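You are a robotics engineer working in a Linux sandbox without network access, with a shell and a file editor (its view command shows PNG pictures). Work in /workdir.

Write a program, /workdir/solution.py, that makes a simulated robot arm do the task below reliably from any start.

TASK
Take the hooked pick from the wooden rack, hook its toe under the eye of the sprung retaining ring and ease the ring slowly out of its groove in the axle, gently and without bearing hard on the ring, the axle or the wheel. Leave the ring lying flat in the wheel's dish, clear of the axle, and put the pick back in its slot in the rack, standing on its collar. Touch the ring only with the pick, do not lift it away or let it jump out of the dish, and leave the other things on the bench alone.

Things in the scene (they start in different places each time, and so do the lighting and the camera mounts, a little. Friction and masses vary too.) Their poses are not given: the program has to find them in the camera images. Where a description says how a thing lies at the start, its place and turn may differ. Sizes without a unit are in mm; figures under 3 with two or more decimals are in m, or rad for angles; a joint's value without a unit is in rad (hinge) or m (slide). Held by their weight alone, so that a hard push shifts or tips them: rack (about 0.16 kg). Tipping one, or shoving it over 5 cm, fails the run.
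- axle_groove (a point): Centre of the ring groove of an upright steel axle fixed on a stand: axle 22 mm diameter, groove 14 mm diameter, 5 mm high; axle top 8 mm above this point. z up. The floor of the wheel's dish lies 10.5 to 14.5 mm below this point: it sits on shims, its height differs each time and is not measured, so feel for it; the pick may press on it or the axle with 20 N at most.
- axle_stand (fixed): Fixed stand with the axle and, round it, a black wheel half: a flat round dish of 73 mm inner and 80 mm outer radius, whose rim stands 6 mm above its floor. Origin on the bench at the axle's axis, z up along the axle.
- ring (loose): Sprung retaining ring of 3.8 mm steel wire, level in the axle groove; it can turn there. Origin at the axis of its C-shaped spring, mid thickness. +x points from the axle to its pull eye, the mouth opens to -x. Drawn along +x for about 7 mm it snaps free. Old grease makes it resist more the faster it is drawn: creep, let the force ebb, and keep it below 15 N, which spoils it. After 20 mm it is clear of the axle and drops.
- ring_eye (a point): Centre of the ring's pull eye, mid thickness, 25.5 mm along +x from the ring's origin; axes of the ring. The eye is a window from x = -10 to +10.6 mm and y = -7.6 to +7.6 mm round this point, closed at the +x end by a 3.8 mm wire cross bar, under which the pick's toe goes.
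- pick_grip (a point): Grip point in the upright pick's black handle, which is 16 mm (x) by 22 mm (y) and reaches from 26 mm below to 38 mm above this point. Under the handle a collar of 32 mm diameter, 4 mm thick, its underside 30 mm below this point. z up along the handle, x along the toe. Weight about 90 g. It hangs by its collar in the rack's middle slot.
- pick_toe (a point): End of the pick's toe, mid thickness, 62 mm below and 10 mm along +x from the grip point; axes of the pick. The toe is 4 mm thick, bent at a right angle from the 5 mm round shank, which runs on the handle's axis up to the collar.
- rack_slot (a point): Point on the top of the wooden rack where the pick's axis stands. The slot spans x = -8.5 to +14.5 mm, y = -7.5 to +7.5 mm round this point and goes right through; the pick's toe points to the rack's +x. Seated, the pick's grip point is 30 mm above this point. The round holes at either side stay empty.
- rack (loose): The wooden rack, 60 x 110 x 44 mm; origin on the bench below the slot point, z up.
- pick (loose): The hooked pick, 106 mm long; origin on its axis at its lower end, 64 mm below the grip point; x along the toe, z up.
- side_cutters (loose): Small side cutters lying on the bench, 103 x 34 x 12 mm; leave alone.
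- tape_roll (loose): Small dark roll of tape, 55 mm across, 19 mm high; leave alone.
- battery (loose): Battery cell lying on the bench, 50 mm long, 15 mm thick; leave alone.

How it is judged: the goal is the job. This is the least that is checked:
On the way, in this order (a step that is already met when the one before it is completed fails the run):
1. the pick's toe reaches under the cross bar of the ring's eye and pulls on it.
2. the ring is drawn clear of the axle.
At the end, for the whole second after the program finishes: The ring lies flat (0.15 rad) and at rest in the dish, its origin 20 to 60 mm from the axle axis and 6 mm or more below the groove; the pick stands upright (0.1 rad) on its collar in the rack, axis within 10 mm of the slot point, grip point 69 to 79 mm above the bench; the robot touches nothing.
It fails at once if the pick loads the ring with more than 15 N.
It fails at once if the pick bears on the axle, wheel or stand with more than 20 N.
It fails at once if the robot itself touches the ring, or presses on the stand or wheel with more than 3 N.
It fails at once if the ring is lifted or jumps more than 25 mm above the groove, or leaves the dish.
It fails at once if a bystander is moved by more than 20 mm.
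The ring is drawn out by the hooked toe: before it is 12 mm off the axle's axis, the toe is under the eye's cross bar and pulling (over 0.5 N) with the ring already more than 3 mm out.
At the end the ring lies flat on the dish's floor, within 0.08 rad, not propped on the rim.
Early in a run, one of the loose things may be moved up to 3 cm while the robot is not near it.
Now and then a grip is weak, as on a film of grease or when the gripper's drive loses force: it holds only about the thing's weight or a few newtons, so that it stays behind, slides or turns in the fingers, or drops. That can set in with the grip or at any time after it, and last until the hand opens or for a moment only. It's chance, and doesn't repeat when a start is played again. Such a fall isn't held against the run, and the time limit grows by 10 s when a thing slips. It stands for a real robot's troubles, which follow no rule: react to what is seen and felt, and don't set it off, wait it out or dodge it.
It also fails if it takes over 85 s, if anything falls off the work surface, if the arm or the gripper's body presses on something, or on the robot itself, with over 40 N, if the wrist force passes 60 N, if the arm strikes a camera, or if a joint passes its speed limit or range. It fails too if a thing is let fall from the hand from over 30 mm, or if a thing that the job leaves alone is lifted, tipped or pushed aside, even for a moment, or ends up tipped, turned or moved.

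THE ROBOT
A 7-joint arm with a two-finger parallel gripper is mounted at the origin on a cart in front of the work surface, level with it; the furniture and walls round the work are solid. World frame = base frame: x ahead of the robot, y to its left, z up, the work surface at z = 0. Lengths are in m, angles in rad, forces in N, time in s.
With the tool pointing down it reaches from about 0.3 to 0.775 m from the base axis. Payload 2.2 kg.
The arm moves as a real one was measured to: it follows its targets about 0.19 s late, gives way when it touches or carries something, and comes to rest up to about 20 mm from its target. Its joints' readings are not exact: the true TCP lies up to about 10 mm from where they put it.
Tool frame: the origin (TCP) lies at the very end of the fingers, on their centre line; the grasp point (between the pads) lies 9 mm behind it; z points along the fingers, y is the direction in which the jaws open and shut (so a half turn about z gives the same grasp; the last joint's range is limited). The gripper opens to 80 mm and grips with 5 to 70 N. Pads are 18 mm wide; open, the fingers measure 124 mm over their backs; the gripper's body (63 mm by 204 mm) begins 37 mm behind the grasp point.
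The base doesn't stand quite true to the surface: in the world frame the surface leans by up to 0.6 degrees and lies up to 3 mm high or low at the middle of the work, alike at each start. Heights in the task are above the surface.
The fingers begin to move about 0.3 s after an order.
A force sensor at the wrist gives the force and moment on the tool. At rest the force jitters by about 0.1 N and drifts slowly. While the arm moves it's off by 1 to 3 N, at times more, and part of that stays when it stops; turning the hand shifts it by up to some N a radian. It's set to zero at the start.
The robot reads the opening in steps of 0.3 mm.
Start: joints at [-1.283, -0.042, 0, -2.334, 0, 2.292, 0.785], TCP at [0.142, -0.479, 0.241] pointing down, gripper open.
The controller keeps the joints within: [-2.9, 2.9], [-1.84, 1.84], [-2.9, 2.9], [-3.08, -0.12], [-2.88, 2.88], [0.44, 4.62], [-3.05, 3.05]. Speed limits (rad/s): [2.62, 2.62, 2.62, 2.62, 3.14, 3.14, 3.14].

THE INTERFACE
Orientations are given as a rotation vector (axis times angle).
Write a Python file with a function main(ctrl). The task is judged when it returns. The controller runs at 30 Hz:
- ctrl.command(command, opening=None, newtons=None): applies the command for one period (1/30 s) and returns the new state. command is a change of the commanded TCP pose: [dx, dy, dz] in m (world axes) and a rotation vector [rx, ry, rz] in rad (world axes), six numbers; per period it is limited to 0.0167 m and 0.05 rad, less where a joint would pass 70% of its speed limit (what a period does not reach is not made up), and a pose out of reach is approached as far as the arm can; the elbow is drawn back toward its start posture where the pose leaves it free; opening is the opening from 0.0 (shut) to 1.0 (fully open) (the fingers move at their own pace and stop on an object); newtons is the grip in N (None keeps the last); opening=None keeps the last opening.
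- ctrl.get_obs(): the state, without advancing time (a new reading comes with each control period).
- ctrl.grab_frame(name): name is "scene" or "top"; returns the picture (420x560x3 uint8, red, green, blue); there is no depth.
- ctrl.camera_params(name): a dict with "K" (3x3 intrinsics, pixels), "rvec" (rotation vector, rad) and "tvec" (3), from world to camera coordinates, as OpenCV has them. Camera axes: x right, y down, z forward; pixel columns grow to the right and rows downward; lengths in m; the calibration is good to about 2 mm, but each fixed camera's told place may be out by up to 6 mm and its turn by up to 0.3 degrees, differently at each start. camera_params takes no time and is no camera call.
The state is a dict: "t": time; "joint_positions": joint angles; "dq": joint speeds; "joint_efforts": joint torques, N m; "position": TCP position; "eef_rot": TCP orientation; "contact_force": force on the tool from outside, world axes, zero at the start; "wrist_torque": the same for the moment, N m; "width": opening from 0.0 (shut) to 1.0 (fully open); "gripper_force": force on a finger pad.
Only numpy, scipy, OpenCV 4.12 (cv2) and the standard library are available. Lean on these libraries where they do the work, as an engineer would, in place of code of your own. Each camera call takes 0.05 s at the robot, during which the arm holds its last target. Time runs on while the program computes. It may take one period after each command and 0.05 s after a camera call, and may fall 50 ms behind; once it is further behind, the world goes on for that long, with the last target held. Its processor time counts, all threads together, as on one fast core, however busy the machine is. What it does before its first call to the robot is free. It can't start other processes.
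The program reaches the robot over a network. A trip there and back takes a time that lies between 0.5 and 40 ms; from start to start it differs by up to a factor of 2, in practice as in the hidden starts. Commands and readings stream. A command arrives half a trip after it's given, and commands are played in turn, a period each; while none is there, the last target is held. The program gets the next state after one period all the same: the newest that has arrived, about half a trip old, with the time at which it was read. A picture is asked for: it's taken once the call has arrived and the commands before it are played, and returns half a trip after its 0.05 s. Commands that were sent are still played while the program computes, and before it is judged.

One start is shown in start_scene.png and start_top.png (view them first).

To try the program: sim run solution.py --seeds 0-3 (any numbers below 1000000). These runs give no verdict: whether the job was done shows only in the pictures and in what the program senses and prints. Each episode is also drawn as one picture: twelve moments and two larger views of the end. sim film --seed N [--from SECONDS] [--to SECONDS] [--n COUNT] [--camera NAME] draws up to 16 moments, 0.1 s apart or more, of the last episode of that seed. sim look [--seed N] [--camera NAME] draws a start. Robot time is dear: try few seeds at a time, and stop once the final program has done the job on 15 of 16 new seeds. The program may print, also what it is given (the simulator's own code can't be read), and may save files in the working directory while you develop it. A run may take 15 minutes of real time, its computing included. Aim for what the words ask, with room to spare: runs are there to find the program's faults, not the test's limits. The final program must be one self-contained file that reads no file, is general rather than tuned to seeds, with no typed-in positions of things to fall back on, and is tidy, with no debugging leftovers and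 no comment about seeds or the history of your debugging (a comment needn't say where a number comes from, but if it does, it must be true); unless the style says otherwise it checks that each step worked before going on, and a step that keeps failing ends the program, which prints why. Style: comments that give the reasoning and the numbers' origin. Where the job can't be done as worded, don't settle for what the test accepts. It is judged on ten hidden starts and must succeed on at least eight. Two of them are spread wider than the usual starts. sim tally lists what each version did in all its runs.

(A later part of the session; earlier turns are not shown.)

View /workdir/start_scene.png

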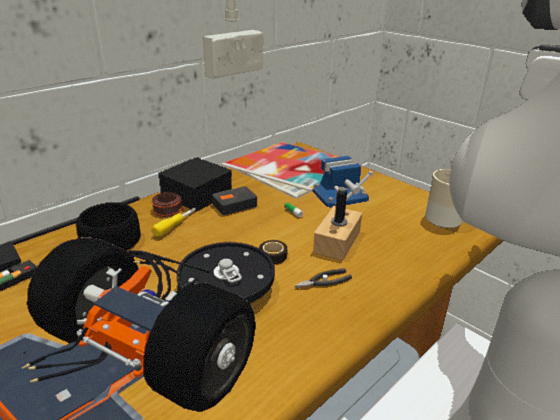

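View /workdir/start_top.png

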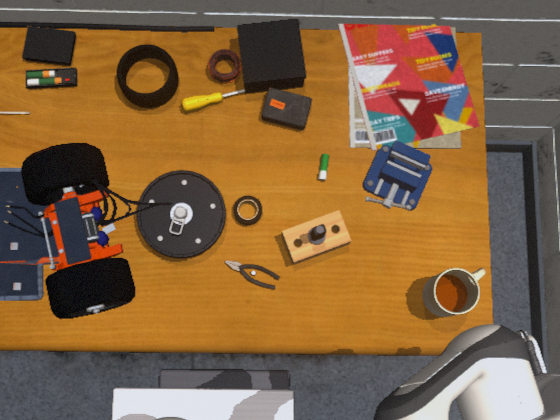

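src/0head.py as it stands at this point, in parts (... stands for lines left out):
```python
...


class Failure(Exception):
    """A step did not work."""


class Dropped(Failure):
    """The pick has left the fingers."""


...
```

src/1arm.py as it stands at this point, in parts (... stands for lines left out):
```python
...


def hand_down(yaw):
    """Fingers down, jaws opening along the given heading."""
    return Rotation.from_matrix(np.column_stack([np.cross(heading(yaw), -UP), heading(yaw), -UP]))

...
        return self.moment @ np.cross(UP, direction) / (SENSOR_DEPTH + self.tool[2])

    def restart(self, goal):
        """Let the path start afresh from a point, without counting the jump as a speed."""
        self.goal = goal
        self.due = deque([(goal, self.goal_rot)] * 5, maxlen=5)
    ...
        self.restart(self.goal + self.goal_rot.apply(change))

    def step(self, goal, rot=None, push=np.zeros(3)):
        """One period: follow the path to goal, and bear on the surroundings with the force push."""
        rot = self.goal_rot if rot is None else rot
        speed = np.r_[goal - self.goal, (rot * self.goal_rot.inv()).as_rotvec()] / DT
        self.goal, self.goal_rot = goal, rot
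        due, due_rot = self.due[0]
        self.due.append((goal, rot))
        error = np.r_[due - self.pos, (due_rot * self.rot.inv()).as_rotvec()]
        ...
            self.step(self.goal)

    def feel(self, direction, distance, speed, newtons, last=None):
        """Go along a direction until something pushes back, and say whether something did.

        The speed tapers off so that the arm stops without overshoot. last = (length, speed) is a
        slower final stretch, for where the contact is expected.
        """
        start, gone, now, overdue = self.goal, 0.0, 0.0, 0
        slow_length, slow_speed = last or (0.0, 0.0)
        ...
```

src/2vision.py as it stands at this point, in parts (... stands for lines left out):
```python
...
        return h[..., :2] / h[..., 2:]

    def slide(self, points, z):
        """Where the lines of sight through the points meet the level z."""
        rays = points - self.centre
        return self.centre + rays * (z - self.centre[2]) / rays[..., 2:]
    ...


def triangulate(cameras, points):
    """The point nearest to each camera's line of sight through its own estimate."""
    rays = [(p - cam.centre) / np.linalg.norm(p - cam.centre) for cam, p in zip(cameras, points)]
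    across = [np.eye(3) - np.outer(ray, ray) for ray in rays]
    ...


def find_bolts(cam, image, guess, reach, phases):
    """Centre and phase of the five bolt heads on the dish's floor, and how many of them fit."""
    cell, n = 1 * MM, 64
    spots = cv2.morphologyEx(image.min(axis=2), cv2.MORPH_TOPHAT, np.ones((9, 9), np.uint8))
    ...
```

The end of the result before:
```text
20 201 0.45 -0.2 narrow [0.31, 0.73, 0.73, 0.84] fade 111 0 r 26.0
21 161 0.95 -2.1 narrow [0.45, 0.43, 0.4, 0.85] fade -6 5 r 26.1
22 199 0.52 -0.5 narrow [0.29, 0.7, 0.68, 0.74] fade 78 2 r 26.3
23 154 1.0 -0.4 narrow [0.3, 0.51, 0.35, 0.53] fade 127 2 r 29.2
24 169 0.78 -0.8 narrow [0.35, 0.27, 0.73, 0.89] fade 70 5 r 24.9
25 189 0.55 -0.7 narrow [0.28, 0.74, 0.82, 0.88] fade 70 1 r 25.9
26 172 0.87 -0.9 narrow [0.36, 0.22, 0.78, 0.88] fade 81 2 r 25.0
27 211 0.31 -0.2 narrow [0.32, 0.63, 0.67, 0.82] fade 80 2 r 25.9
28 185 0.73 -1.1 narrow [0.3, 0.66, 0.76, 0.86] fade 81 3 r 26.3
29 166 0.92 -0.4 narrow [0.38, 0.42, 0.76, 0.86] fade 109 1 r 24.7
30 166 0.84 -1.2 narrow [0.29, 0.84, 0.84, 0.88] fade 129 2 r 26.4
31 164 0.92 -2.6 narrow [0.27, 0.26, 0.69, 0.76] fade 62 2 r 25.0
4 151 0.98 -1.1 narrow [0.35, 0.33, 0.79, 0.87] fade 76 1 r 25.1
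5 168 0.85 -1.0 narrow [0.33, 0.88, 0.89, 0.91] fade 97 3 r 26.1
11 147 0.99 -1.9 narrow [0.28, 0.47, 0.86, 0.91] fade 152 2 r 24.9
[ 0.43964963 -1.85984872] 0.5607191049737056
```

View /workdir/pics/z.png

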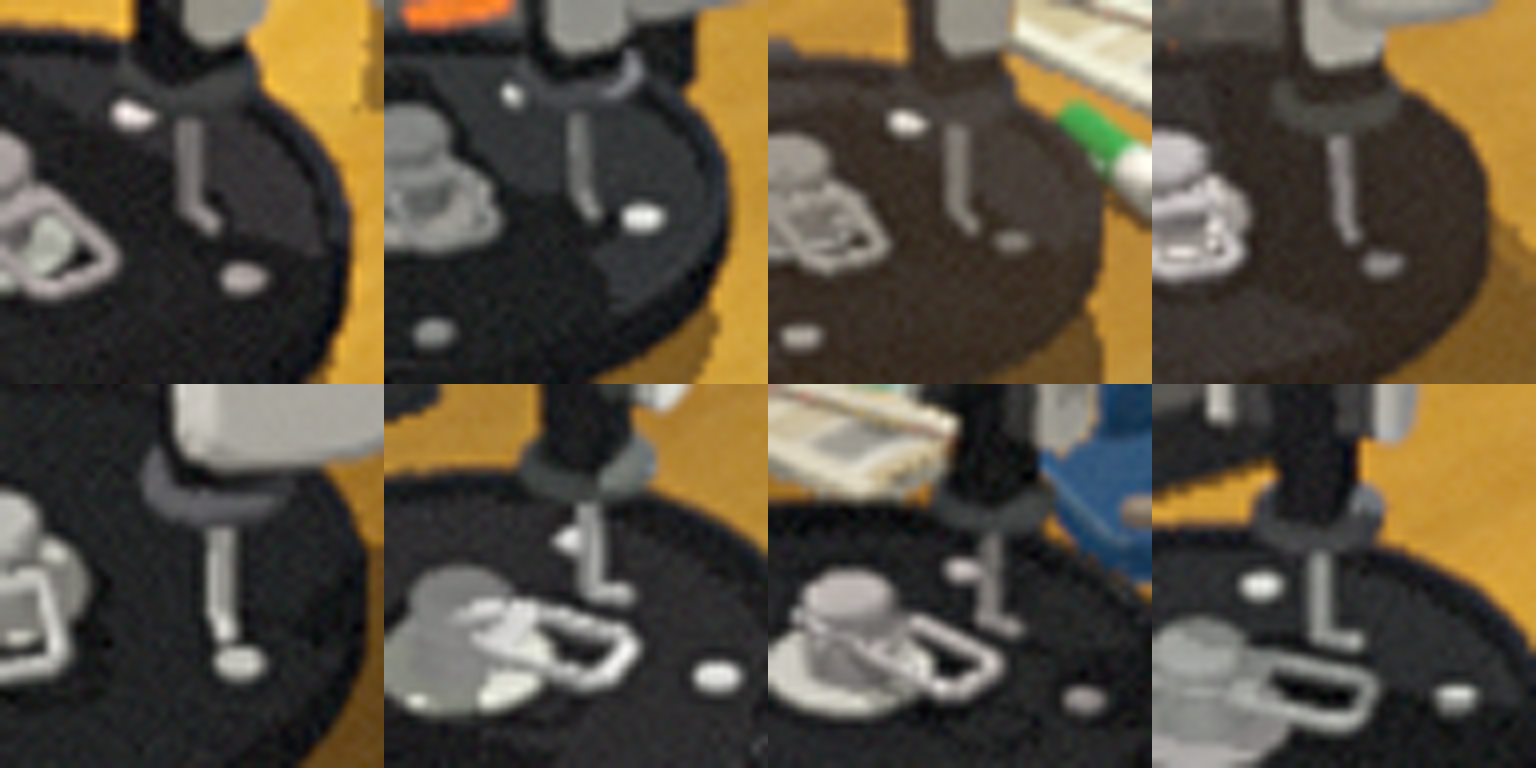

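```bash
cd /workdir; cat > src/0head.py <<'E'
"""Ease a sprung retaining ring off its axle with a hooked pick, and put the pick back.

The two cameras and the arm disagree with each other by 10 to 20 mm, while the pick's foot has about
4 mm of room in the ring's eye. So no absolute position is trusted; each is tied down on the spot:

  - at the rack, the top camera compares the robot's wrist with the rack, and the palm feels for
    the height of the pick;
  - at the wheel, the pick feels for the dish's floor. With its height thus known, one picture from
    the scene camera tells where its foot stands in relation to the axle.

Lengths are in m. Points are in the arm's own readings, unless their name ends in _top or _side:
those are where the top camera or the scene camera sees them.
"""
from collections import deque
from contextlib import contextmanager

import cv2
import numpy as np
from scipy.optimize import least_squares
from scipy.spatial.transform import Rotation

cv2.setNumThreads(1)

MM = 0.001
DT = 1 / 30
UP = np.array([0.0, 0.0, 1.0])

# Sizes from the task description.
RACK_TOP = 44 * MM
RACK_HALF = np.array([30, 55]) * MM
PICK_LENGTH = 106 * MM
COLLAR_Z = 34 * MM                      # the collar's underside above the pick's lower end, its foot
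COLLAR_RADIUS = 16 * MM
HANDLE_HALF = np.array([8, 11]) * MM
SHANK_RADIUS = 2.5 * MM
TOE_LENGTH = 10 * MM
WIRE = 3.8 * MM
EYE_BACK, EYE_FRONT = 15.5 * MM, 36.1 * MM      # the eye's window, from the ring's origin
EYE_HALF_WIDTH = 7.6 * MM
GROOVE_HEIGHT = 12.5 * MM               # above the dish's floor, give or take 2 mm
WHEEL_RADIUS = 80 * MM
FULL_OPENING = 80 * MM
PALM_DEPTH = 46 * MM                    # the gripper's body behind the TCP
GRIP_NEWTONS = 70.0

# Sizes measured in the camera pictures.
HOLE_Y, HOLE_RADIUS = 35 * MM, 7 * MM   # the rack's two empty holes
HUB_RADIUS = 20 * MM
BOLT_CIRCLE = 58 * MM
# The dark disc on top of the wrist, in the frame of the sixth link.
CAP_CENTRE, CAP_RADIUS, CAP_TILT = np.array([88, 70.4, 0]) * MM, 34 * MM, 0.2

# The part of the bench that is searched: about what the arm can reach in front of it.
WORK_CENTRE, WORK_HALF = np.array([0.5, 0.0, RACK_TOP]), np.array([0.28, 0.55])


class Failure(Exception):
    """A step did not work."""


class Slipped(Failure):
    """The grip has gone weak, so the pick may have moved in the fingers."""


class Dropped(Failure):
    """The pick has left the fingers."""


def check(condition, why):
    if not condition:
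        raise Failure(why)


def unit(v):
    return v / np.linalg.norm(v, axis=-1, keepdims=True)


def limited(v, size):
    return v * min(1.0, size / max(np.linalg.norm(v), 1e-12))


def heading(yaw):
    return np.array([np.cos(yaw), np.sin(yaw), 0.0])


def turned(yaw):
    return Rotation.from_rotvec(yaw * UP)


def circle(count):
    return np.array([heading(a) for a in np.arange(count) * 2 * np.pi / count])


E
cat > src/1arm.py <<'E'
# --------------------------------------------------------------------------------------------- arm

# Link lengths and twists (a, d, alpha) of this type of arm; they reproduce its TCP readings.
LINKS = [(0, 0.333, 0), (0, 0, -np.pi / 2), (0, 0.316, np.pi / 2), (0.0825, 0, np.pi / 2),
         (-0.0825, 0.384, -np.pi / 2), (0, 0, np.pi / 2), (0.088, 0, np.pi / 2)]
STEERED = [0, 1, 3, 4, 5, 6]            # the third joint belongs to the controller's elbow posture
FLANGE_DEPTH = 0.112                    # behind the TCP
SENSOR_DEPTH = 0.2                      # behind the TCP, from the ratio of moment to force
# Matched to logged joint torques: the arm acts as a soft spring at the flange plus a spring in each
# joint, against dry friction that leaves a dead band of about 8 mm at the hand.
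FLANGE_STIFFNESS = np.array([400.0] * 3 + [15.0] * 3)
JOINT_STIFFNESS = np.array([40.0, 30, 25, 35, 25, 10])
JOINT_FRICTION = np.array([1.0, 1.05, 0.85, 0.72, 0.82, 0.44])
SAG_TORQUE = np.array([0, -2.0, 0.7, 0, 0, 0])
START_SAG = 3.6 * MM                    # how far the TCP reads below its target at the start
FIRM_NEWTONS = 0.9 * GRIP_NEWTONS       # a sound grip reads within 0.2 N of the force ordered


def link_frames(q):
    frames, T = [], np.eye(4)
    for (a, d, alpha), angle in zip(LINKS, q):
        c, s, ca, sa = np.cos(angle), np.sin(angle), np.cos(alpha), np.sin(alpha)
        T = T @ [[c, -s, 0, a], [s * ca, c * ca, -sa, -d * sa], [s * sa, c * sa, ca, d * ca], [0, 0, 0, 1]]
        frames.append(T)
    return np.array(frames)


def jacobian(frames, point):
    axes = frames[STEERED, :3, 2]
    return np.vstack([np.cross(axes, point - frames[STEERED, :3, 3]).T, axes.T])


def hand_down(yaw):
    """Fingers down, jaws opening along the given heading."""
    return Rotation.from_matrix(np.column_stack([np.cross(UP, heading(yaw)), heading(yaw), -UP]))


class Arm:
    """Steers a point fixed in the hand, the tool point, to about 1 mm, and watches over the grip."""

    def __init__(self, ctrl):
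        self.ctrl = ctrl
        self.tool = np.zeros(3)
        self.opening = FULL_OPENING
        self.holding = False            # the pick is in the fingers
        self.weakened = False           # the pad force has sagged since the grip was last secured
        self.wary = True                # a weakened grip interrupts the motion
        self.lean = 0.0                 # a downward force that replaces the control of height
        self.wrenches = deque(maxlen=6)
        self.zero = np.zeros(6)
        self.trim = np.zeros(6)
        self.read(ctrl.get_obs())
        self.goal_rot = self.rot
        self.restart(self.pos)
        self.sent, self.sent_rot = self.pos + START_SAG * UP, self.rot

    def read(self, obs):
        self.obs, self.time = obs, obs["t"]
        self.rot = Rotation.from_rotvec(obs["eef_rot"])
        self.pos = obs["position"] + self.rot.apply(self.tool)
        self.width = obs["width"] * FULL_OPENING
        self.firm = obs["gripper_force"] > FIRM_NEWTONS
        self.wrenches.append(np.r_[obs["contact_force"], obs["wrist_torque"]])

    def tare(self):
        """Come to rest and zero the wrist sensor, which every move and turn shifts."""
        self.wait(0.3)
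        self.zero = np.mean(self.wrenches, axis=0)

    def resistance(self, direction):
        """The force against a vertical or level motion of the tool point.

        A level force is taken from its moment, which is several times less noisy.
        """
        force, moment = np.split(self.wrenches[-1] - self.zero, 2)
        if abs(direction[2]) > 0.5:
            return -force @ direction
        return moment @ np.cross(UP, direction) / (SENSOR_DEPTH + self.tool[2])

    def restart(self, goal):
        """Let the path start afresh from a point, without counting the jump as a speed."""
        self.goal = goal
        self.due = deque([(goal, self.goal_rot)] * 5, maxlen=5)     # the arm is 5 periods behind

    def shift_tool(self, shift):
        """Move the tool point within the hand by a vector in world axes."""
        self.tool = self.tool + self.rot.inv().apply(shift)
        self.pos = self.pos + shift
        self.restart(self.goal + shift)

    @contextmanager
    def regardless(self):
        """Carry on through a weak grip: for moves that bring the pick to something to stand on."""
        wary, self.wary = self.wary, False
        try:
            yield
        finally:
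            self.wary = wary

    def step(self, goal, rot=None, push=(0.0, 0.0, 0.0)):
        """One period: follow the path to goal, and bear on the surroundings with the force push.

        The target is set off from the goal by as much as the springs need to overcome sag, friction
        and push; a PI term takes up the rest. The gains were tuned on a model of the arm.
        """
        if self.lean:
            goal, push = np.r_[goal[:2], self.pos[2]], -self.lean * UP
            self.restart(goal)
        rot = self.goal_rot if rot is None else rot
        speed = np.r_[goal - self.goal, (rot * self.goal_rot.inv()).as_rotvec()] / DT
        self.goal, self.goal_rot = goal, rot
        due, due_rot = self.due[0]
        self.due.append((goal, rot))
        error = np.r_[due - self.pos, (due_rot * self.rot.inv()).as_rotvec()]

        q = self.obs["joint_positions"]
        frames = link_frames(q)
        J = jacobian(frames, self.pos)
        J_flange = jacobian(frames, self.obs["position"] - self.rot.apply(FLANGE_DEPTH * UP))
        stiffness = (J_flange.T * FLANGE_STIFFNESS) @ J_flange + np.diag(JOINT_STIFFNESS)
        # Helping a joint more than its friction makes it hunt. The first joint does not stick while
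        # the elbow is still drifting home, so it is helped only as the third joint nears zero.
        share = 0.93 * np.array([0.5 * np.exp(-abs(q[2]) / 0.025), 1, 1, 0.35, 1, 0.35])
        sense = np.tanh(np.linalg.solve(J, speed + 4.0 * error) / (0.003 * np.array([1, 1, 1, 2, 2, 4])))
        torque = share * JOINT_FRICTION * sense + SAG_TORQUE + J[:3].T @ push
        self.trim += 0.6 * DT * np.r_[limited(error[:3], 2 * MM), limited(error[3:], 0.01)]
        offset = (J @ np.linalg.solve(stiffness, torque) + 0.055 * speed + self.trim
                  + 0.53 * np.r_[limited(error[:3], 5 * MM), limited(error[3:], 0.02)])

        # Staying inside the controller's limits per period keeps our copy of its target true.
        target_rot = Rotation.from_rotvec(offset[3:]) * rot
        move = limited(goal + offset[:3] - target_rot.apply(self.tool) - self.sent, 0.016)
        turn = limited((target_rot * self.sent_rot.inv()).as_rotvec(), 0.048)
        self.sent, self.sent_rot = self.sent + move, Rotation.from_rotvec(turn) * self.sent_rot
        self.read(self.ctrl.command(np.r_[move, turn], self.opening / FULL_OPENING, GRIP_NEWTONS))

        if self.holding:
            if self.width < 1.5 * HANDLE_HALF[0]:
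                self.holding = False
                raise Dropped("the pick has slid out of the fingers")
            self.weakened |= not self.firm
            if self.weakened and self.wary:
                raise Slipped("the grip has gone weak")

    def wait(self, seconds):
        for _ in range(round(seconds / DT)):
            self.step(self.goal)

    def settle(self, tolerance=1 * MM):
        """Give the tool point up to a second to close in on its goal."""
        end = self.time + 1.0
        while np.linalg.norm(self.goal - self.pos) > tolerance and self.time < end:
            self.step(self.goal)

    def move(self, goal, rot=None, speed=0.25):
        """A straight, smooth move. Above 0.3 m/s^2 the soft arm overshoots by several mm."""
        start, start_rot = self.goal, self.goal_rot
        turn = np.zeros(3) if rot is None else (rot * start_rot.inv()).as_rotvec()
        # Go the long way round where the short way would run the last joint out of its range.
        swing = np.arctan2(goal[1], goal[0]) - np.arctan2(start[1], start[0])
        if abs(turn[2]) > 1 and abs(self.obs["joint_positions"][6] + swing - turn[2]) > np.pi:
            turn *= 1 - 2 * np.pi / np.linalg.norm(turn)
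        length, angle = np.linalg.norm(goal - start), np.linalg.norm(turn)
        seconds = max(1.5 * length / speed, np.sqrt(6 * length / 0.3), 1.5 * angle / 1.25, 2 * DT)
        for s in np.linspace(0, 1, round(seconds / DT) + 1)[1:]:
            s = s * s * (3 - 2 * s)
            self.step(start + s * (goal - start), Rotation.from_rotvec(s * turn) * start_rot)

    def move_to_level(self, z, speed=0.25):
        self.move(np.r_[self.goal[:2], z], speed=speed)

    def feel(self, direction, distance, speed, newtons, last=(0.0, 0.0)):
        """Go along a direction until something pushes back, and say whether something did.

        last = (length, speed) is a slower final stretch, where the contact is expected. The sensor
        is off by a few N in motion, so a small force counts only if the arm is also held up.
        """
        start, distance = self.goal, max(distance, 0.0)
        gone, pace, overdue = 0.0, 0.0, 0
        while overdue < 6:
            fast_part = max(distance - last[0] - gone, 0.0)
            pace = min(pace + 0.1 * DT, speed, np.sqrt(last[1] ** 2 + 2 * 0.04 * fast_part))
            gone = min(gone + pace * DT, distance)
            overdue += gone == distance
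            before = self.pos
            self.step(start + gone * direction)
            held_up = (self.pos - before) @ direction <= 0.5 * pace * DT
            if self.resistance(direction) > newtons + (0.0 if held_up else 3.0):
                self.restart(start + direction * ((self.pos - start) @ direction))
                return True
        return False

    def set_jaws(self, opening):
        """Open or shut the fingers, and wait until they are there or have stopped on something."""
        self.opening, self.holding = opening, False
        self.wait(0.45)
        for _ in range(15):
            before = self.width
            self.wait(0.1)
            if abs(self.width - before) < 0.5 * MM:
                return

    def grip(self):
        self.set_jaws(0.0)
        if abs(self.width - 2 * HANDLE_HALF[0]) > 2 * MM:
            raise Dropped("the fingers did not close on the flats of the handle")
        self.holding, self.weakened = True, False


E
cat > src/2vision.py <<'E'
# ------------------------------------------------------------------------------------------ vision

class Camera:
    def __init__(self, ctrl, name):
        self.ctrl, self.name = ctrl, name
        params = ctrl.camera_params(name)
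        self.R = Rotation.from_rotvec(params["rvec"]).as_matrix()
        self.centre = -self.R.T @ params["tvec"]
        self.focal = params["K"][0][0]
        self.P = params["K"] @ np.column_stack([self.R, params["tvec"]])

    def grab(self, count=1):
        return np.mean([self.ctrl.grab_frame(self.name) for _ in range(count)], axis=0, dtype=np.float32)

    def project(self, points):
        h = points @ self.P[:, :3].T + self.P[:, 3]
        return h[..., :2] / h[..., 2:]

    def pixels_per_metre(self, point):
        return self.focal / (self.R[2] @ (point - self.centre))

    def toward(self, point):
        """The level direction from a point to the camera."""
        return unit((self.centre - point) * [1, 1, 0])

    def slide(self, points, z):
        """Where the lines of sight through the points meet the level z."""
        rays = points - self.centre
        return self.centre + rays * (z - self.centre[2]) / rays[..., 2:]

    def plan(self, image, centre, half, cell):
        """The picture as a map of the level plane through centre (columns along x), and its corner."""
        n = np.round(np.broadcast_to(half, 2) / cell).astype(int)
        corner = centre - cell * np.r_[n, 0]
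        to_world = np.array([[cell, 0, corner[0]], [0, cell, corner[1]], [0, 0, corner[2]], [0, 0, 1]])
        return cv2.warpPerspective(image, self.P @ to_world, tuple(2 * n + 1), borderMode=cv2.BORDER_REPLICATE,
                                   flags=cv2.INTER_CUBIC | cv2.WARP_INVERSE_MAP), corner

    def sample(self, image, grid):
        """The picture's values at a two-dimensional array of points."""
        uv = self.project(grid).astype(np.float32)
        return cv2.remap(image, uv[..., 0], uv[..., 1], cv2.INTER_CUBIC, borderMode=cv2.BORDER_REPLICATE)


def triangulate(cameras, points):
    """The point nearest to each camera's line of sight through its own estimate."""
    rays = [unit(p - cam.centre) for cam, p in zip(cameras, points)]
    across = [np.eye(3) - np.outer(ray, ray) for ray in rays]
    return np.linalg.solve(sum(across), sum(A @ p for A, p in zip(across, points)))


def level_grid(half):
    """A square of level offsets, 1 mm apart."""
    n = round(half / MM)
    return np.dstack([*np.mgrid[-n:n + 1, -n:n + 1] * MM, np.zeros((2 * n + 1, 2 * n + 1))])


def find_outline(cam, grey, points, normals, guess, reach, yaws=(0.0,)):
    """Origin, heading and score of a level outline whose normals point to the brighter side.

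    The search counts only which way the brightness rises, not by how much, so that light and shadow
    matter little: a clear view scores about 0.9, a chance match about 0.4. The best match is then
    drawn onto the steepest slopes across its edges.
    """
    cell = 2 * MM
    n = int(np.linalg.norm(points, axis=1).max() / cell) + 2
    plan, corner = cam.plan(grey, guess, np.add(reach, n * cell), cell)
    plan = cv2.GaussianBlur(np.log(np.maximum(plan, 10)), (0, 0), 1.0)
    slope = np.dstack(np.gradient(plan)[::-1])
    slope /= np.linalg.norm(slope, axis=2, keepdims=True) + 0.02
    matches = []
    for yaw in yaws:
        template = np.zeros((2 * n + 1, 2 * n + 1, 2), np.float32)
        cols, rows = np.round(turned(yaw).apply(points)[:, :2] / cell).astype(int).T + n
        np.add.at(template, (rows, cols), turned(yaw).apply(normals)[:, :2] / len(points))
        _, score, _, peak = cv2.minMaxLoc(cv2.matchTemplate(slope, template, cv2.TM_CCORR))
        matches.append((score, peak, yaw))
    score, peak, yaw = max(matches)
    origin = corner + cell * np.array([peak[0] + n, peak[1] + n, 0])

    across = np.linspace(-5, 5, 41) * MM
    may_turn = len(yaws) > 1
    for spread in (4 * MM, 3 * MM, 3 * MM):
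        p, d = turned(yaw).apply(points), turned(yaw).apply(normals)
        profiles = cam.sample(grey, origin + p[:, None] + across[:, None] * d[:, None])
        rise = np.maximum(np.gradient(profiles, axis=1), 0) ** 3 * np.exp(-(across / spread) ** 2)
        strength = rise.sum(axis=1) + 1e-9
        offset, weight = rise @ across / strength, np.tanh(10 * strength / np.median(strength))
        A = np.column_stack([d[:, :2], np.cross(p, d)[:, 2] * may_turn])
        fix = least_squares(lambda x: weight * (A @ x - offset) / MM, np.zeros(3), loss="cauchy", f_scale=0.7).x
        origin, yaw = origin + [fix[0], fix[1], 0], yaw + fix[2] * may_turn
    return origin, yaw, score


def find_rack(cam, image, guess, reach, yaws):
    """Slot point, heading and score of the rack, from its pale top face with the two dark holes."""
    points, normals = [], []
    for axis, sign in ((0, 1), (0, -1), (1, 1), (1, -1)):
        out, along = sign * np.eye(3)[axis], np.eye(3)[1 - axis]
        for s in np.arange(3 * MM - RACK_HALF[1 - axis], RACK_HALF[1 - axis] - 2 * MM, 2 * MM):
            points.append(out * RACK_HALF[axis] + along * s)
            normals.append(-out)
    for y in (HOLE_Y, -HOLE_Y):
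        points.extend(HOLE_RADIUS * circle(20) + [0, y, 0])
        normals.extend(circle(20))
    # The bench is as red as the rack, so only green and blue tell them apart.
    return find_outline(cam, image[..., 1:].mean(axis=2), np.array(points), np.array(normals), guess, reach, yaws)


def find_seated_pick(cam, image, guess, reach, yaw=None):
    """Place and score of the pick on the rack's top, seen from the side, even in the arm's shadow.

    It is known by the near half of its dark collar and, given its heading, by its handle too.
    """
    toward = cam.toward(guess)
    normals = np.array([d for d in circle(72) if d @ toward > -0.1])
    points = COLLAR_RADIUS * normals
    if yaw is not None:
        for side in (np.cross(UP, toward), np.cross(toward, UP)):
            width = np.abs(turned(-yaw).apply(side)[:2]) @ HANDLE_HALF
            edge = guess + width * side + np.outer(np.arange(16, 56, 2) * MM, UP)
            points = np.vstack([points, cam.slide(edge, guess[2]) - guess])
            normals = np.vstack([normals, [side] * len(edge)])
    origin, _, score = find_outline(cam, image.mean(axis=2), points, normals, guess, reach)
    return origin, score


def find_wrist(cam, image, q):
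    """How far the camera sees the cap on the wrist from where the joint readings put it, and a score."""
    link = link_frames(q)[5]
    tilt = Rotation.from_matrix(link[:3, :3]) * Rotation.from_euler("xz", [np.pi / 2, -CAP_TILT])
    centre = link[:3, :3] @ CAP_CENTRE + link[:3, 3]
    rim = cam.slide(centre + CAP_RADIUS * tilt.apply(circle(90)), centre[2]) - centre
    seen, _, score = find_outline(cam, image.min(axis=2), rim, unit(rim), centre, 30 * MM)
    return seen - centre, score


def find_hub(cam, image):
    """Rough place and score of the wheel: a white hub in a black disc on the brighter bench."""
    cell, n = 3 * MM, 30
    plan, corner = cam.plan(image[..., 0], WORK_CENTRE, WORK_HALF + n * cell, cell)
    r = cell * np.hypot(*np.mgrid[-n:n + 1, -n:n + 1])
    template = np.select([r < HUB_RADIUS, r < WHEEL_RADIUS], [1.5, 0.0], 1.0).astype(np.float32)
    _, score, _, peak = cv2.minMaxLoc(cv2.matchTemplate(plan, template, cv2.TM_CCOEFF_NORMED))
    return corner + cell * np.array([peak[0] + n, peak[1] + n, 0]), score


def find_bolts(cam, image, guess, reach, phases):
    """Centre and phase of the five bolt heads on the dish's floor, and how many of them fit."""
    cell, n = 1 * MM, 64
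    spots = cv2.morphologyEx(image.min(axis=2), cv2.MORPH_TOPHAT, np.ones((9, 9), np.uint8))
    spots = np.maximum(spots - 12, 0)                   # less the pictures' noise
    plan, corner = cam.plan(spots, guess, reach + n * cell, cell)
    votes = cv2.GaussianBlur(np.tanh(plan / 60), (0, 0), 2.0)
    size = len(votes) - 2 * n
    matches = []
    for phase in phases:
        at = np.round(turned(phase).apply(circle(5))[:, :2] * BOLT_CIRCLE / cell).astype(int) + n
        _, score, _, peak = cv2.minMaxLoc(sum(votes[row:row + size, col:col + size] for col, row in at))
        matches.append((score, peak, phase))
    _, peak, phase = max(matches)
    centre = corner + cell * np.array([peak[0] + n, peak[1] + n, 0])

    # Take each head's centroid, and fit the circle to those that are not hidden.
    grid = level_grid(9 * MM)
    heads, mass = centre + BOLT_CIRCLE * turned(phase).apply(circle(5)), np.zeros(5)
    for i in [0, 1, 2, 3, 4] * 2:
        weight = np.maximum(cam.sample(spots, heads[i] + grid), 0) * (np.linalg.norm(grid, axis=2) < 9 * MM)
        mass[i] = weight.sum() + 1e-9
        heads[i] += np.tensordot(weight, grid, 2) / mass[i]
    visible = mass > 0.35 * np.sort(mass)[-2]

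    def misfit(x):
        return (x[:2] + x[3] * turned(x[2]).apply(circle(5))[:, :2] - heads[:, :2])[visible].ravel() / MM

    fit = least_squares(misfit, [*centre[:2], phase, BOLT_CIRCLE], loss="cauchy", f_scale=0.5)
    fitting = np.sum(np.linalg.norm(fit.fun.reshape(-1, 2), axis=1) < 1.5)
    return np.r_[fit.x[:2], centre[2]], fit.x[2], fitting


def find_ring(cam, image, guess, reach, yaws):
    """Origin, heading and score of the ring, from the outer part of its eye, clear of the white hub."""
    points, normals = [], []
    for side in (1, -1):
        for x in np.arange(24, 36) * MM:
            for y in (EYE_HALF_WIDTH + WIRE / 2, -EYE_HALF_WIDTH - WIRE / 2):
                points.append([x, y - side * WIRE / 2, 0])
                normals.append([0, side, 0])
        for y in np.arange(-6, 7) * MM:
            points.append([EYE_FRONT + (1 - side) * WIRE / 2, y, 0])
            normals.append([side, 0, 0])
    return find_outline(cam, image.min(axis=2), np.array(points), np.array(normals), guess, reach, yaws)


def bare_floor(cam, image, axle):
    """Mask of the pixels that are as dark as the dish's floor, a pixel away from anything bright."""
    grey = image.mean(axis=2)
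    floor = np.median(cam.sample(grey, (axle + 45 * MM * circle(72))[None]))
    return cv2.erode((grey < floor + 25).astype(np.uint8), np.ones((3, 3), np.uint8))


def choose_spot(cam, bare, axle, out):
    """Where to stand the pick, from the axle, so that the camera sees it against bare floor.

    The spot lies midway between axle and rim, well clear of the eye, and not on the camera's side of
    the dish, which dark things in front of it may hide.
    """
    room = cv2.distanceTransform(bare, cv2.DIST_L2, 3)
    foot = np.array([[[0, 0, 0], TOE_LENGTH * out, 8 * MM * UP, 16 * MM * UP]])

    def merit(way):
        clear = cam.sample(room, axle + 42 * MM * way + foot)[0]
        return min(clear[:3].min(), 7) + 0.3 * min(clear[3], 5) - np.arccos(way @ out)

    return 42 * MM * max((w for w in circle(72) if w @ out < 0.6 and w @ cam.toward(axle) < 0.35), key=merit)


def rod(cam, pixels, a, b, radius):
    """How much of each pixel a rod from a to b covers, with the blur of the lens."""
    ua, ub = cam.project(np.array([a, b]))
    along = np.clip((pixels - ua) @ (ub - ua) / ((ub - ua) @ (ub - ua)), 0, 1)
    distance = np.linalg.norm(pixels - ua - along[:, None] * (ub - ua), axis=1)
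    half = radius * cam.pixels_per_metre(a)
    return 0.5 * (np.tanh((half - distance) / 0.75) + np.tanh((half + distance) / 0.75))


def find_foot(cam, image, bare, guess, reach, yaw):
    """Place of the pick's foot on the dish's floor, the toe's heading, and the share of the fit.

    Shank and toe are matched as two pale rods, on the pixels that showed bare floor. The toe is
    tried along yaw and against it.
    """
    u, v = np.round(cam.project(guess + 10 * MM * UP)).astype(int)
    n = int((reach + 20 * MM) * cam.pixels_per_metre(guess))
    window = np.s_[v - n:v + n + 1, u - n:u + n + 1]
    grey, usable = image[window].mean(axis=2), bare[window] > 0
    grey = np.maximum(grey - np.median(grey[usable]), -10)
    pixels = np.dstack(np.mgrid[window][::-1]).reshape(-1, 2).astype(float)
    to_pixels = (cam.project(guess + MM * np.eye(3)[:2]) - cam.project(guess)).T
    sideways = np.cross(UP, cam.toward(guess))

    def rods(x, pixels):
        """x holds the foot's shift in mm, the toe's heading and the shank's lean."""
        foot = guess + [x[0] * MM, x[1] * MM, 0]
        shank = rod(cam, pixels, foot + SHANK_RADIUS * UP, foot + 21 * MM * (UP + x[3] * sideways), SHANK_RADIUS)
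        toe = rod(cam, pixels, foot + 2 * MM * UP, foot + 2 * MM * UP + 8 * MM * heading(x[2]), 2 * MM)
        return np.column_stack([shank, np.maximum(toe - shank, 0)])

    def fit(toe):
        shape = rods([0, 0, toe, 0], pixels).sum(axis=1).reshape(grey.shape).astype(np.float32)
        kernel = shape - cv2.GaussianBlur(shape, (0, 0), 2.0)
        match = cv2.filter2D(np.tanh(grey / 50) * usable, -1, kernel, borderType=cv2.BORDER_CONSTANT)
        shift = np.subtract(cv2.minMaxLoc(match)[3], n)
        near = usable.ravel() & (np.abs(pixels - cam.project(guess) - shift + [0, 2]) < [10, 8]).all(axis=1)
        seen = grey.ravel()[near]

        def misfit(x):
            A = rods(x, pixels[near])
            brightness = np.maximum(np.linalg.lstsq(A, seen, rcond=None)[0], 20)
            return np.r_[A @ brightness - seen, 30 * (x[2] - toe)]

        best = least_squares(misfit, [*np.linalg.solve(to_pixels, shift), toe, 0], x_scale=[1, 1, 0.2, 0.1],
                             max_nfev=15)
        return (1 - 2 * best.cost / (seen @ seen + 1e-9), *best.x[:3])

    share, x, y, toe = max(fit(yaw), fit(yaw + np.pi))
    return guess + [x * MM, y * MM, 0], toe, share


def stayed_put(cam, before, after, toe):
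    """Whether the pale toe, seen at this place in the first picture, is still there in the second."""
    old, new = (cam.sample(cv2.GaussianBlur(image.mean(axis=2), (0, 0), 0.7), toe + level_grid(4 * MM))
                for image in (before, after))
    return np.ptp(old) > 30 and (old - new).max() < 20


E
cat > src/3job.py <<'E'
# --------------------------------------------------------------------------------------------- job

JAWS_OPEN = 44 * MM         # 14 mm to spare on either side of the handle
# The foot's height above its seat while it is carried. It clears the rack and the axle even if the
# pick has slid down by the 42 mm of handle that the fingers have above them.
CARRY = COLLAR_Z + 50 * MM
# The foot's heights above the dish's floor. The cross bar's underside is at least 8.6 mm up and the
# toe is 4 mm thick, so the foot must pass between 0 and 4.6 mm.
HOOK_HEIGHT = 2.2 * MM
PULL_HEIGHT = 3.0 * MM      # the foot dips when the ring lets go
PUSH_HEIGHT = 1.2 * MM      # the toe meets the wire of a ring that lies on the floor
OVER_AXLE = 27 * MM         # the axle's top is 22.5 mm up at most
# The foot's distance from the axle when it is centred in the eye, and when it meets the cross bar.
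ENTRY_RADIUS = (EYE_BACK + EYE_FRONT + SHANK_RADIUS - TOE_LENGTH) / 2
BAR_RADIUS = EYE_FRONT - SHANK_RADIUS
SNAP_TRAVEL = 7 * MM
# The ring is clear of the axle at 20 mm, and its eye meets the rim at 33 mm: it is left midway.
REST_RADIUS = 26.5 * MM
MAX_PULL = 11.0             # N; the ring is spoilt at 15


class Job:
    def __init__(self, ctrl):
        self.arm = Arm(ctrl)
        self.top, self.side = Camera(ctrl, "top"), Camera(ctrl, "scene")
        # The jaws close along the toe, so that the pads bear the pull's moment on their faces and
        # not by friction. The toe is hidden in the rack; it is first taken to point against jaw_yaw.
        self.jaw_yaw = 0.0
        self.toe_reversed = False
        self.calibrated = False         # the axle's place has been measured with this grip
        self.shifted = False            # the pick may have moved in the fingers since then
        self.in_eye = False             # the foot is in the ring's eye, or straight above it

    def say(self, text):
        print(f"{self.arm.time:5.1f} s  {text}")

    def attempt(self, step, recover):
        """Do a step; if it fails, recover and do it again, three times in all."""
        for tries_left in (2, 1, 0):
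            try:
                return step()
            except Failure as why:
                if not tries_left:
                    raise
                self.say(f"{why}; recovering")
                with self.arm.regardless():
                    recover(why)

    def run(self):
        self.attempt(self.survey, lambda why: self.arm.wait(0.3))
        for _ in range(2):
            self.attempt(self.take_pick, self.recover_at_rack)
            self.attempt(self.calibrate, self.recover_at_dish)
            if not self.toe_reversed:
                break
            self.say("the toe points the other way; taking the pick again with the hand turned")
            self.put_back()
            self.jaw_yaw += np.pi
        check(not self.toe_reversed, "the way the toe points could not be made out")
        for step in (self.hook, self.draw_out, self.lay_down, self.leave_dish):
            self.attempt(step, self.recover_at_dish)
        self.put_back()
        self.confirm_ring()

    # ---- looking

    def locate_rack(self, top_image, side_image, guess, reach):
        yaws = self.jaw_yaw + np.linspace(-np.pi / 2, np.pi / 2, 24, endpoint=False)
        self.slot_top, self.jaw_yaw, score = find_rack(self.top, top_image, guess, reach, yaws)
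        check(score > 0.55, "the rack is not to be seen")
        rough, score = find_seated_pick(self.side, side_image, self.slot_top, 45 * MM, self.jaw_yaw)
        check(score > 0.6, "the pick is not to be seen in the rack")
        self.slot_side, _ = find_seated_pick(self.side, side_image, rough, 6 * MM)

    def survey(self):
        top, side = self.top, self.side
        top_image, side_image = top.grab(2), side.grab(2)
        self.locate_rack(top_image, side_image, WORK_CENTRE, WORK_HALF)

        hub, score = find_hub(top, top_image)
        check(score > 0.5, "the wheel is not to be seen")
        bolts_top, phase, count_top = find_bolts(top, top_image, hub, 8 * MM, np.radians(range(0, 72, 2)))
        bolts_side, _, count_side = find_bolts(side, side_image, bolts_top, 45 * MM, [phase])
        check(min(count_top, count_side) >= 3, "too few of the wheel's bolts are to be seen")
        # Most of the cameras' error cancels when the floor's height is taken against the rack's.
        level = triangulate((top, side), (bolts_top, bolts_side))[2]
        rack_level = triangulate((top, side), (self.slot_top, self.slot_side))[2]
        self.axle_top = top.slide(bolts_top, level - rack_level + RACK_TOP)
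        # The 0.9 mm takes out a bias along the line of sight, measured by feeling for the cross bar.
        self.axle_side = side.slide(bolts_side, level) + 0.9 * MM * UP

        groove = self.axle_top + GROOVE_HEIGHT * UP
        _, self.ring_yaw, score = find_ring(top, top_image, groove, 2 * MM, np.radians(range(0, 360, 4)))
        check(score > 0.55, "the ring's eye is not to be seen")
        self.out = heading(self.ring_yaw)
        self.bare = bare_floor(side, side_image, self.axle_side)
        self.spot = choose_spot(side, self.bare, self.axle_side, self.out)

    def pick_offset(self):
        """How far from the slot point the pick stands on the rack, or None if it is not seen there.

        A collar that hangs above the rack seems further off by about twice its height.
        """
        seen, score = find_seated_pick(self.side, self.side.grab(), self.slot_side, 40 * MM, self.jaw_yaw)
        offset = seen - self.slot_side
        return offset if score > 0.6 and np.linalg.norm(offset) < 9 * MM else None

    def lying_ring(self, cam, axle, reach):
        """Distance from the axle and score of the ring, sought flat on the floor round its rest place."""
        guess = axle + REST_RADIUS * self.out + WIRE / 2 * UP
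        origin, _, score = find_ring(cam, cam.grab(2), guess, reach, self.ring_yaw + np.linspace(-0.35, 0.35, 11))
        return np.linalg.norm((origin - axle)[:2]), score

    def confirm_ring(self):
        sightings = self.lying_ring(self.top, self.axle_top, 12 * MM), self.lying_ring(self.side, self.axle_side, 12 * MM)
        radius, score = max(sightings, key=lambda sighting: sighting[1])
        check(score > 0.55 and 20 * MM < radius < 33 * MM, "the ring is not seen lying clear in the dish")
        self.say(f"done: the ring lies {radius / MM:.0f} mm from the axle and the pick stands in its slot")

    # ---- at the rack

    def take_pick(self):
        arm = self.arm
        arm.opening = JAWS_OPEN
        arm.move(self.slot_top + 110 * MM * UP, hand_down(self.jaw_yaw), speed=0.3)
        arm.wait(0.3)
        arm.settle()
        error, score = find_wrist(self.top, self.top.grab(), arm.obs["joint_positions"])
        check(score > 0.5, "the wrist is not to be seen")
        offset = self.pick_offset()
        check(offset is not None, "the pick is not where it was")

        # Lower the open hand until its palm rests on the pick. That gives the height and the deepest
        # grip, and the fingers then close 1.5 mm higher, so that the pick can centre itself.
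        reach = PICK_LENGTH - PALM_DEPTH
        seat = self.slot_top - error - COLLAR_Z * UP
        arm.move(seat + offset + (reach + 60 * MM) * UP)
        arm.tare()
        arm.settle()
        check(arm.feel(-UP, 70 * MM, 0.05, 2.5, last=(22 * MM, 0.012)), "the palm did not meet the pick")
        check(arm.pos[2] < seat[2] + reach + 18 * MM, "a finger came down on something")
        seat_level = arm.pos[2] - reach
        arm.move(arm.goal + 1.5 * MM * UP)
        arm.grip()
        arm.shift_tool((seat_level - arm.pos[2]) * UP)

        # From here on the tool point is the pick's foot. Closing may have slid the pick in its slot.
        seen, score = find_seated_pick(self.side, self.side.grab(), self.slot_side, 12 * MM)
        self.seat = arm.pos - (seen - self.slot_side if score > 0.6 else offset)
        self.axle = self.axle_top + self.seat + COLLAR_Z * UP - self.slot_top
        self.calibrated = False
        arm.move_to_level(self.seat[2] + CARRY, speed=0.1)
        self.say("pick taken")

    def recover_at_rack(self, why):
        """Set the pick back in its slot if it is still held; else uncover the rack and look again."""
        arm = self.arm
        if arm.holding:
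            self.insert()
            return
        self.let_go()
        arm.move(arm.goal + [0, 0.18, 0.04], speed=0.3)     # the forearm bulges to +y: step that way
        arm.wait(0.3)
        self.locate_rack(self.top.grab(2), self.side.grab(2), self.slot_top, 60 * MM)

    def let_go(self):
        """Open the hand and raise it clear of the pick's top."""
        arm = self.arm
        arm.set_jaws(JAWS_OPEN)
        arm.shift_tool(-arm.rot.apply(arm.tool))
        arm.move_to_level(max(arm.goal[2], RACK_TOP + 100 * MM), speed=0.1)

    def insert(self):
        """Lower the pick into its slot, and let go of it.

        The foot has 5 mm of room all round. If it lands beside the slot, the places next to it are
        tried: first along the pads, the way a loose pick can slide.
        """
        arm = self.arm
        try:
            for dx, dy in ((0, 0), (0, 7), (0, -7), (7, 0), (-7, 0), (0, 14), (0, -14)):
                place = self.seat + turned(self.jaw_yaw).apply([dx * MM, dy * MM, 0])
                if arm.goal[2] > self.seat[2] + COLLAR_Z:
                    arm.move(np.r_[place[:2], arm.goal[2]])
                arm.tare()
                arm.feel(-UP, arm.goal[2] - self.seat[2] + 7 * MM, 0.035, 2.5, last=(10 * MM, 0.006))
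                # A pick that has slid down in the fingers is seated early; the camera can tell.
                if arm.pos[2] < self.seat[2] + COLLAR_Z - 8 * MM or self.collar_is_down():
                    break
                self.say("the foot landed beside the slot")
                arm.move(arm.goal + 6 * MM * UP)
            else:
                raise Failure("the pick does not go into its slot")
        except Dropped as why:
            self.say(f"{why} over the rack")
        self.let_go()
        check(self.pick_offset() is not None, "the pick is not standing in its slot")

    def collar_is_down(self):
        seen, score = find_seated_pick(self.side, self.side.grab(), self.slot_side, 8 * MM)
        return score > 0.7 and np.linalg.norm(seen - self.slot_side) < 8 * MM

    def put_back(self):
        arm = self.arm
        slot, yaw, score = find_rack(self.top, self.top.grab(), self.slot_top, 45 * MM,
                                     self.jaw_yaw + np.linspace(-0.5, 0.5, 13))
        if score > 0.65:                # otherwise the arm hides it, and it is taken to be where it was
            moved = slot - self.slot_top
            self.seat, self.slot_side, self.slot_top, self.jaw_yaw = self.seat + moved, self.slot_side + moved, slot, yaw
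        with arm.regardless():
            arm.move_to_level(self.seat[2] + CARRY)
            arm.move(self.seat + CARRY * UP, hand_down(self.jaw_yaw))
            self.insert()

    # ---- at the dish

    def radius(self):
        return (self.arm.pos - self.axle) @ self.out

    def at(self, radius, height):
        return self.axle + radius * self.out + height * UP

    def calibrate(self, regrip=False):
        """Stand the pick on the dish's floor and see where it is in relation to the axle."""
        arm = self.arm
        self.in_eye = False
        with arm.regardless():
            arm.move(np.r_[(self.axle + self.spot)[:2], arm.goal[2]], hand_down(self.ring_yaw + np.pi))
            arm.tare()
            touched = arm.feel(-UP, arm.goal[2] - self.axle[2] + 12 * MM, 0.035, 2.5, last=(19 * MM, 0.008))
            check(touched, "the pick did not meet the dish")
            if regrip or arm.weakened:
                self.secure_grip(regrip)
            arm.wait(0.15)
        foot, toe, share = find_foot(self.side, self.side.grab(2), self.bare, self.axle_side + self.spot,
                                     18 * MM, self.ring_yaw)
        check(share > 0.7, "the pick's foot is not to be seen on the dish")
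        self.toe_reversed = heading(toe) @ self.out < 0

        # At first the error is the arm's and the cameras', unless the floor came more than 6 mm early:
        # then the pick has slid down. After that, any change is the pick's in the fingers.
        error = arm.pos - (foot - self.axle_side) - self.axle
        in_hand = error if self.calibrated else error * UP * (error[2] > 6 * MM)
        arm.shift_tool(-in_hand)
        self.axle = self.axle + error - in_hand
        self.calibrated, self.shifted = True, False

    def secure_grip(self, regrip):
        """Stand the pick on the floor and, if the grip is still weak, open the fingers and grip afresh.

        A loosely held pick slides up until the palm bears on it. Leaning on it with 7 N, a third of
        what the floor may take, keeps it upright while the fingers are open.
        """
        arm = self.arm
        check(arm.feel(-UP, 50 * MM, 0.015, 4.0), "the pick did not meet the dish")
        if regrip or not arm.firm:
            arm.lean = 7.0
            try:
                arm.set_jaws(2 * HANDLE_HALF[0] + 10 * MM)
                arm.grip()
            finally:
                arm.lean = 0.0
            self.say("gripped afresh")
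        arm.weakened = False

    def recover_at_dish(self, why):
        arm = self.arm
        if isinstance(why, Dropped):
            raise why
        slipped = isinstance(why, Slipped)
        greasy = slipped and not arm.weakened           # it slid although the pad force was sound
        if slipped and self.in_eye:
            if ENTRY_RADIUS + 5 * MM < self.radius() < self.bar + SNAP_TRAVEL + 2 * MM:
                arm.move(arm.goal - (self.radius() - self.bar + 4 * MM) * self.out)     # take the load off
            self.secure_grip(greasy)
            arm.shift_tool((self.axle[2] - arm.pos[2]) * UP)
            arm.move_to_level(self.axle[2] + HOOK_HEIGHT)
            arm.tare()
            self.shifted = True
        elif slipped:
            self.calibrate(greasy)
        elif not self.in_eye:
            arm.move_to_level(max(arm.goal[2], self.axle[2] + OVER_AXLE))
            if self.calibrated:
                self.calibrate()

    def lift(self, height):
        """Raise the foot to a height above the floor, and see that it really leaves the floor."""
        arm = self.arm
        toe = self.axle_side + arm.pos - self.axle + TOE_LENGTH / 2 * self.out + 2 * MM * UP
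        before = self.side.grab() if arm.goal[2] < self.axle[2] + 4 * MM else None
        arm.move_to_level(self.axle[2] + height, speed=0.06)
        if before is not None:
            arm.wait(0.1)
            if stayed_put(self.side, before, self.side.grab(), toe):
                raise Slipped("the pick stayed on the floor")

    def hook(self):
        """Go down through the eye, and slide the toe under the cross bar until the shank meets it."""
        arm = self.arm
        self.bar = BAR_RADIUS
        if not self.in_eye:
            self.lift(OVER_AXLE)
            arm.move(self.at(ENTRY_RADIUS, OVER_AXLE))
            arm.tare()
            arm.settle(0.7 * MM)
            self.in_eye = True
            blocked = arm.feel(-UP, OVER_AXLE - HOOK_HEIGHT, 0.015, 2.0)
            if blocked and arm.pos[2] > self.axle[2] + 5 * MM:
                self.in_eye = False
                raise Failure("the pick came down on the ring")
            arm.move_to_level(self.axle[2] + HOOK_HEIGHT)
            arm.tare()
        met = arm.feel(self.out, BAR_RADIUS + 6 * MM - self.radius(), 0.02, 1.0, last=(10 * MM, 0.004))
        # Had the toe's tip struck the bar, the contact would have come 7.5 mm early.
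        if not met or abs(self.radius() - BAR_RADIUS) > 5 * MM:
            arm.move(self.at(ENTRY_RADIUS, HOOK_HEIGHT), speed=0.02)
            self.in_eye = False
            raise Failure("the shank did not meet the cross bar where it should")
        self.bar = self.radius() - 0.5 * MM             # the spring has given this much at 1 N

    def creep(self):
        """Draw the ring over the hump of its spring at 1 mm/s or less.

        The soft arm has to be led by some 20 mm to pull hard enough, and would lunge by that much
        when the ring lets go. So the lead is set as a force: a PI term on the travel, plus a share
        of the pull itself, which falls away as the ring yields. The gains were tuned on a model.
        """
        arm = self.arm
        due, effort, peak, end = self.radius(), 2.0, 0.0, arm.time + 20
        while True:
            radius, pull = self.radius(), arm.resistance(self.out)
            travel, peak = radius - self.bar, max(peak, pull)
            if travel > SNAP_TRAVEL + 2 * MM or (travel > SNAP_TRAVEL - 2 * MM and pull < 1.2):
                break
            check(arm.time < end, "the ring does not come out of its groove")
            speed = 1.0 * MM if travel < 3 * MM else 0.7 * MM
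            due = np.clip(due + speed * DT, radius - 2 * MM, radius + 0.5 * MM)
            effort += DT * min(2500 * (due - radius), 2 * (MAX_PULL - pull))
            arm.restart(self.at(radius, PULL_HEIGHT))
            arm.step(arm.goal, push=(0.4 * pull + effort + 2000 * (due - radius)) * self.out)
        arm.restart(self.at(radius + 2 * MM, PULL_HEIGHT))
        arm.wait(0.4)
        self.say(f"the ring let go; the pull was {peak:.1f} N at most")

    def draw_out(self):
        """Ease the ring out of its groove, and on until it drops.

        22.5 mm of travel clears the axle if the ring is still on the hook. If it has already slid
        off, the toe's tip pushes it 7.5 mm further, which is still short of the rim.
        """
        arm = self.arm
        if arm.feel(self.out, self.bar + SNAP_TRAVEL - self.radius(), 0.004, 1.0, last=(0.0, 0.004)):
            self.creep()
        arm.move_to_level(self.axle[2] + HOOK_HEIGHT)
        distance = self.bar + 22.5 * MM - (arm.goal - self.axle) @ self.out
        held = arm.feel(self.out, distance, 0.012, 2.5)
        check(not held or self.radius() > self.bar + 18 * MM, "the ring still holds")
        self.doubted = False

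    def lay_down(self):
        """Slip the toe out from under the cross bar, and nudge the ring to its rest place.

        The foot goes back far enough to come free even if it drags the ring against the axle. The
        toe's tip then pushes the ring out to a known place, so the foot can rise through the eye.
        """
        arm = self.arm
        pushed = self.bar + REST_RADIUS - (TOE_LENGTH - SHANK_RADIUS)
        if arm.goal[2] > self.axle[2] + 4 * MM:
            arm.feel(-UP, arm.goal[2] - self.axle[2] - HOOK_HEIGHT, 0.015, 2.0)
        arm.move(self.at(self.bar + 8.5 * MM, PUSH_HEIGHT), speed=0.025)
        arm.wait(0.25)
        arm.settle()
        arm.move(self.at(pushed + 0.7 * MM, PUSH_HEIGHT), speed=0.015)      # friction stops it 0.7 mm short
        arm.wait(0.2)
        arm.move(self.at(pushed - 4 * MM, PUSH_HEIGHT))
        arm.wait(0.15)

        # A trial lift, too low to do harm, shows whether the ring stays on the floor.
        self.lift(13 * MM)
        if self.lying_ring(self.side, self.axle_side, 4 * MM)[1] > 0.55:
            self.say("the ring lies on the floor")
            return
        # Things in front of the dish can hide the ring. So a second doubt counts only if the ring is
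        # plainly seen somewhere else; the top camera has its say at the end.
        doubted, self.doubted = self.doubted, True
        check(doubted, "the ring is not seen lying on the floor")
        check(self.lying_ring(self.side, self.axle_side, 30 * MM)[1] < 0.7, "the ring does not lie where it should")

    def leave_dish(self):
        """Rise from the eye. If the pick has slipped, first measure how it now sits in the fingers."""
        self.lift(OVER_AXLE)
        if self.shifted:
            self.calibrate()
            self.lift(OVER_AXLE)


def main(ctrl):
    job = Job(ctrl)
    try:
        job.run()
    except Failure as why:
        job.say(f"stopped: {why}")
E
cat src/*.py > solution.py; awk 'length>120{print FILENAME": "FNR": "length}' solution.py; wc -l solution.py
cat > dev/surv_body.py <<'E'
def main(ctrl):
    j=Job(ctrl)
    try:j.survey();print((j.slot_top*1e3).round()[:2],round(np.degrees(j.jaw_yaw)),(j.axle_top*1e3).round(),round(np.degrees(j.ring_yaw))%360,round(np.degrees(np.arctan2(j.spot[1],j.spot[0])))%360)
    except Failure as w:print('FAIL',w)
E
cat solution.py dev/surv_body.py > dev/surv.py; dev/run.sh dev/surv.py $(seq 100 139) | grep -e '^    ' | cat -n
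```

```text
solution.py: 693: 122
solution.py: 787: 121
981 solution.py
     1	    [ 403. -182.] 22 [499. -54.  32.] 181 40
     2	    [ 376. -281.] -4 [598. -84.  30.] 177 250
     3	    [ 381. -304.] 29 [496. -24.  32.] 175 45
     4	    [ 425. -169.] -6 [532.  32.  30.] 199 65
     5	    [ 505. -194.] 26 [449.  -5.  30.] 159 50
     6	    [ 417. -248.] -5 [536.  27.  28.] 180 50
     7	    [ 336. -280.] 24 [ 597. -120.   28.] 165 55
     8	    [ 424. -228.] 18 [522. -81.  29.] 203 65
     9	    [ 330. -288.] -14 [590. -61.  27.] 190 70
    10	    [ 481. -203.] 4 [491.  28.  32.] 171 70
    11	    [ 374. -281.] -4 [584. -70.  29.] 188 70
    12	    [ 373. -230.] -32 [458. -45.  28.] 204 60
    13	    [ 356. -261.] -16 [513. -30.  29.] 183 45
    14	    [ 428. -270.] -6 [468. -60.  27.] 168 250
    15	    [ 363. -274.] 2 [ 531. -159.   32.] 187 250
    16	    [ 397. -319.] 15 [573. -61.  27.] 187 255
    17	    [ 425. -203.] 39 [464.   9.  30.] 196 65
    18	    [ 419. -211.] -10 [ 587. -101.   27.] 170 70
    19	    [ 542. -177.] -16 [467.  58.  31.] 183 245
    20	    [ 437. -172.] -3 [523. -16.  30.] 168 40
    21	    [ 421. -387.] 10 [ 587. -121.   31.] 180 255
    22	    [ 396. -205.] 26 [564. -96.  29.] 178 70
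    23	    [ 483. -182.] 21 [492.   3.  32.] 193 55
    24	    [ 457. -180.] 0 [565. -13.  30.] 177 50
    25	    [ 411. -223.] 44 [ 522. -120.   30.] 191 60
    26	    [ 429. -217.] -4 [584. -71.  30.] 183 40
    27	    [ 443. -159.] 11 [447.  50.  31.] 214 15
    28	    [ 462. -185.] 17 [507.  -5.  29.] 207 70
    29	    [ 393. -257.] -2 [569. -71.  30.] 191 70
    30	    [ 401. -230.] 3 [457.   2.  32.] 187 265
    31	    [ 369. -257.] 21 [ 502. -124.   31.] 175 245
    32	    [ 435. -219.] -17 [534. -13.  31.] 166 55
    33	    [ 396. -252.] -2 [528. -44.  32.] 210 65
    34	    [ 383. -213.] -20 [603. -66.  31.] 197 70
    35	    [ 379. -227.] -30 [599. -78.  27.] 196 65
    36	    [ 381. -281.] -39 [460. -69.  32.] 196 60
    37	    [ 526. -201.] -23 [531. -26.  29.] 162 45
    38	    [ 355. -260.] 24 [582. -89.  26.] 177 250
    39	    [ 449. -235.] -10 [533.  26.  28.] 180 75
    40	    [ 391. -240.] -3 [530.  14.  30.] 194 75
```

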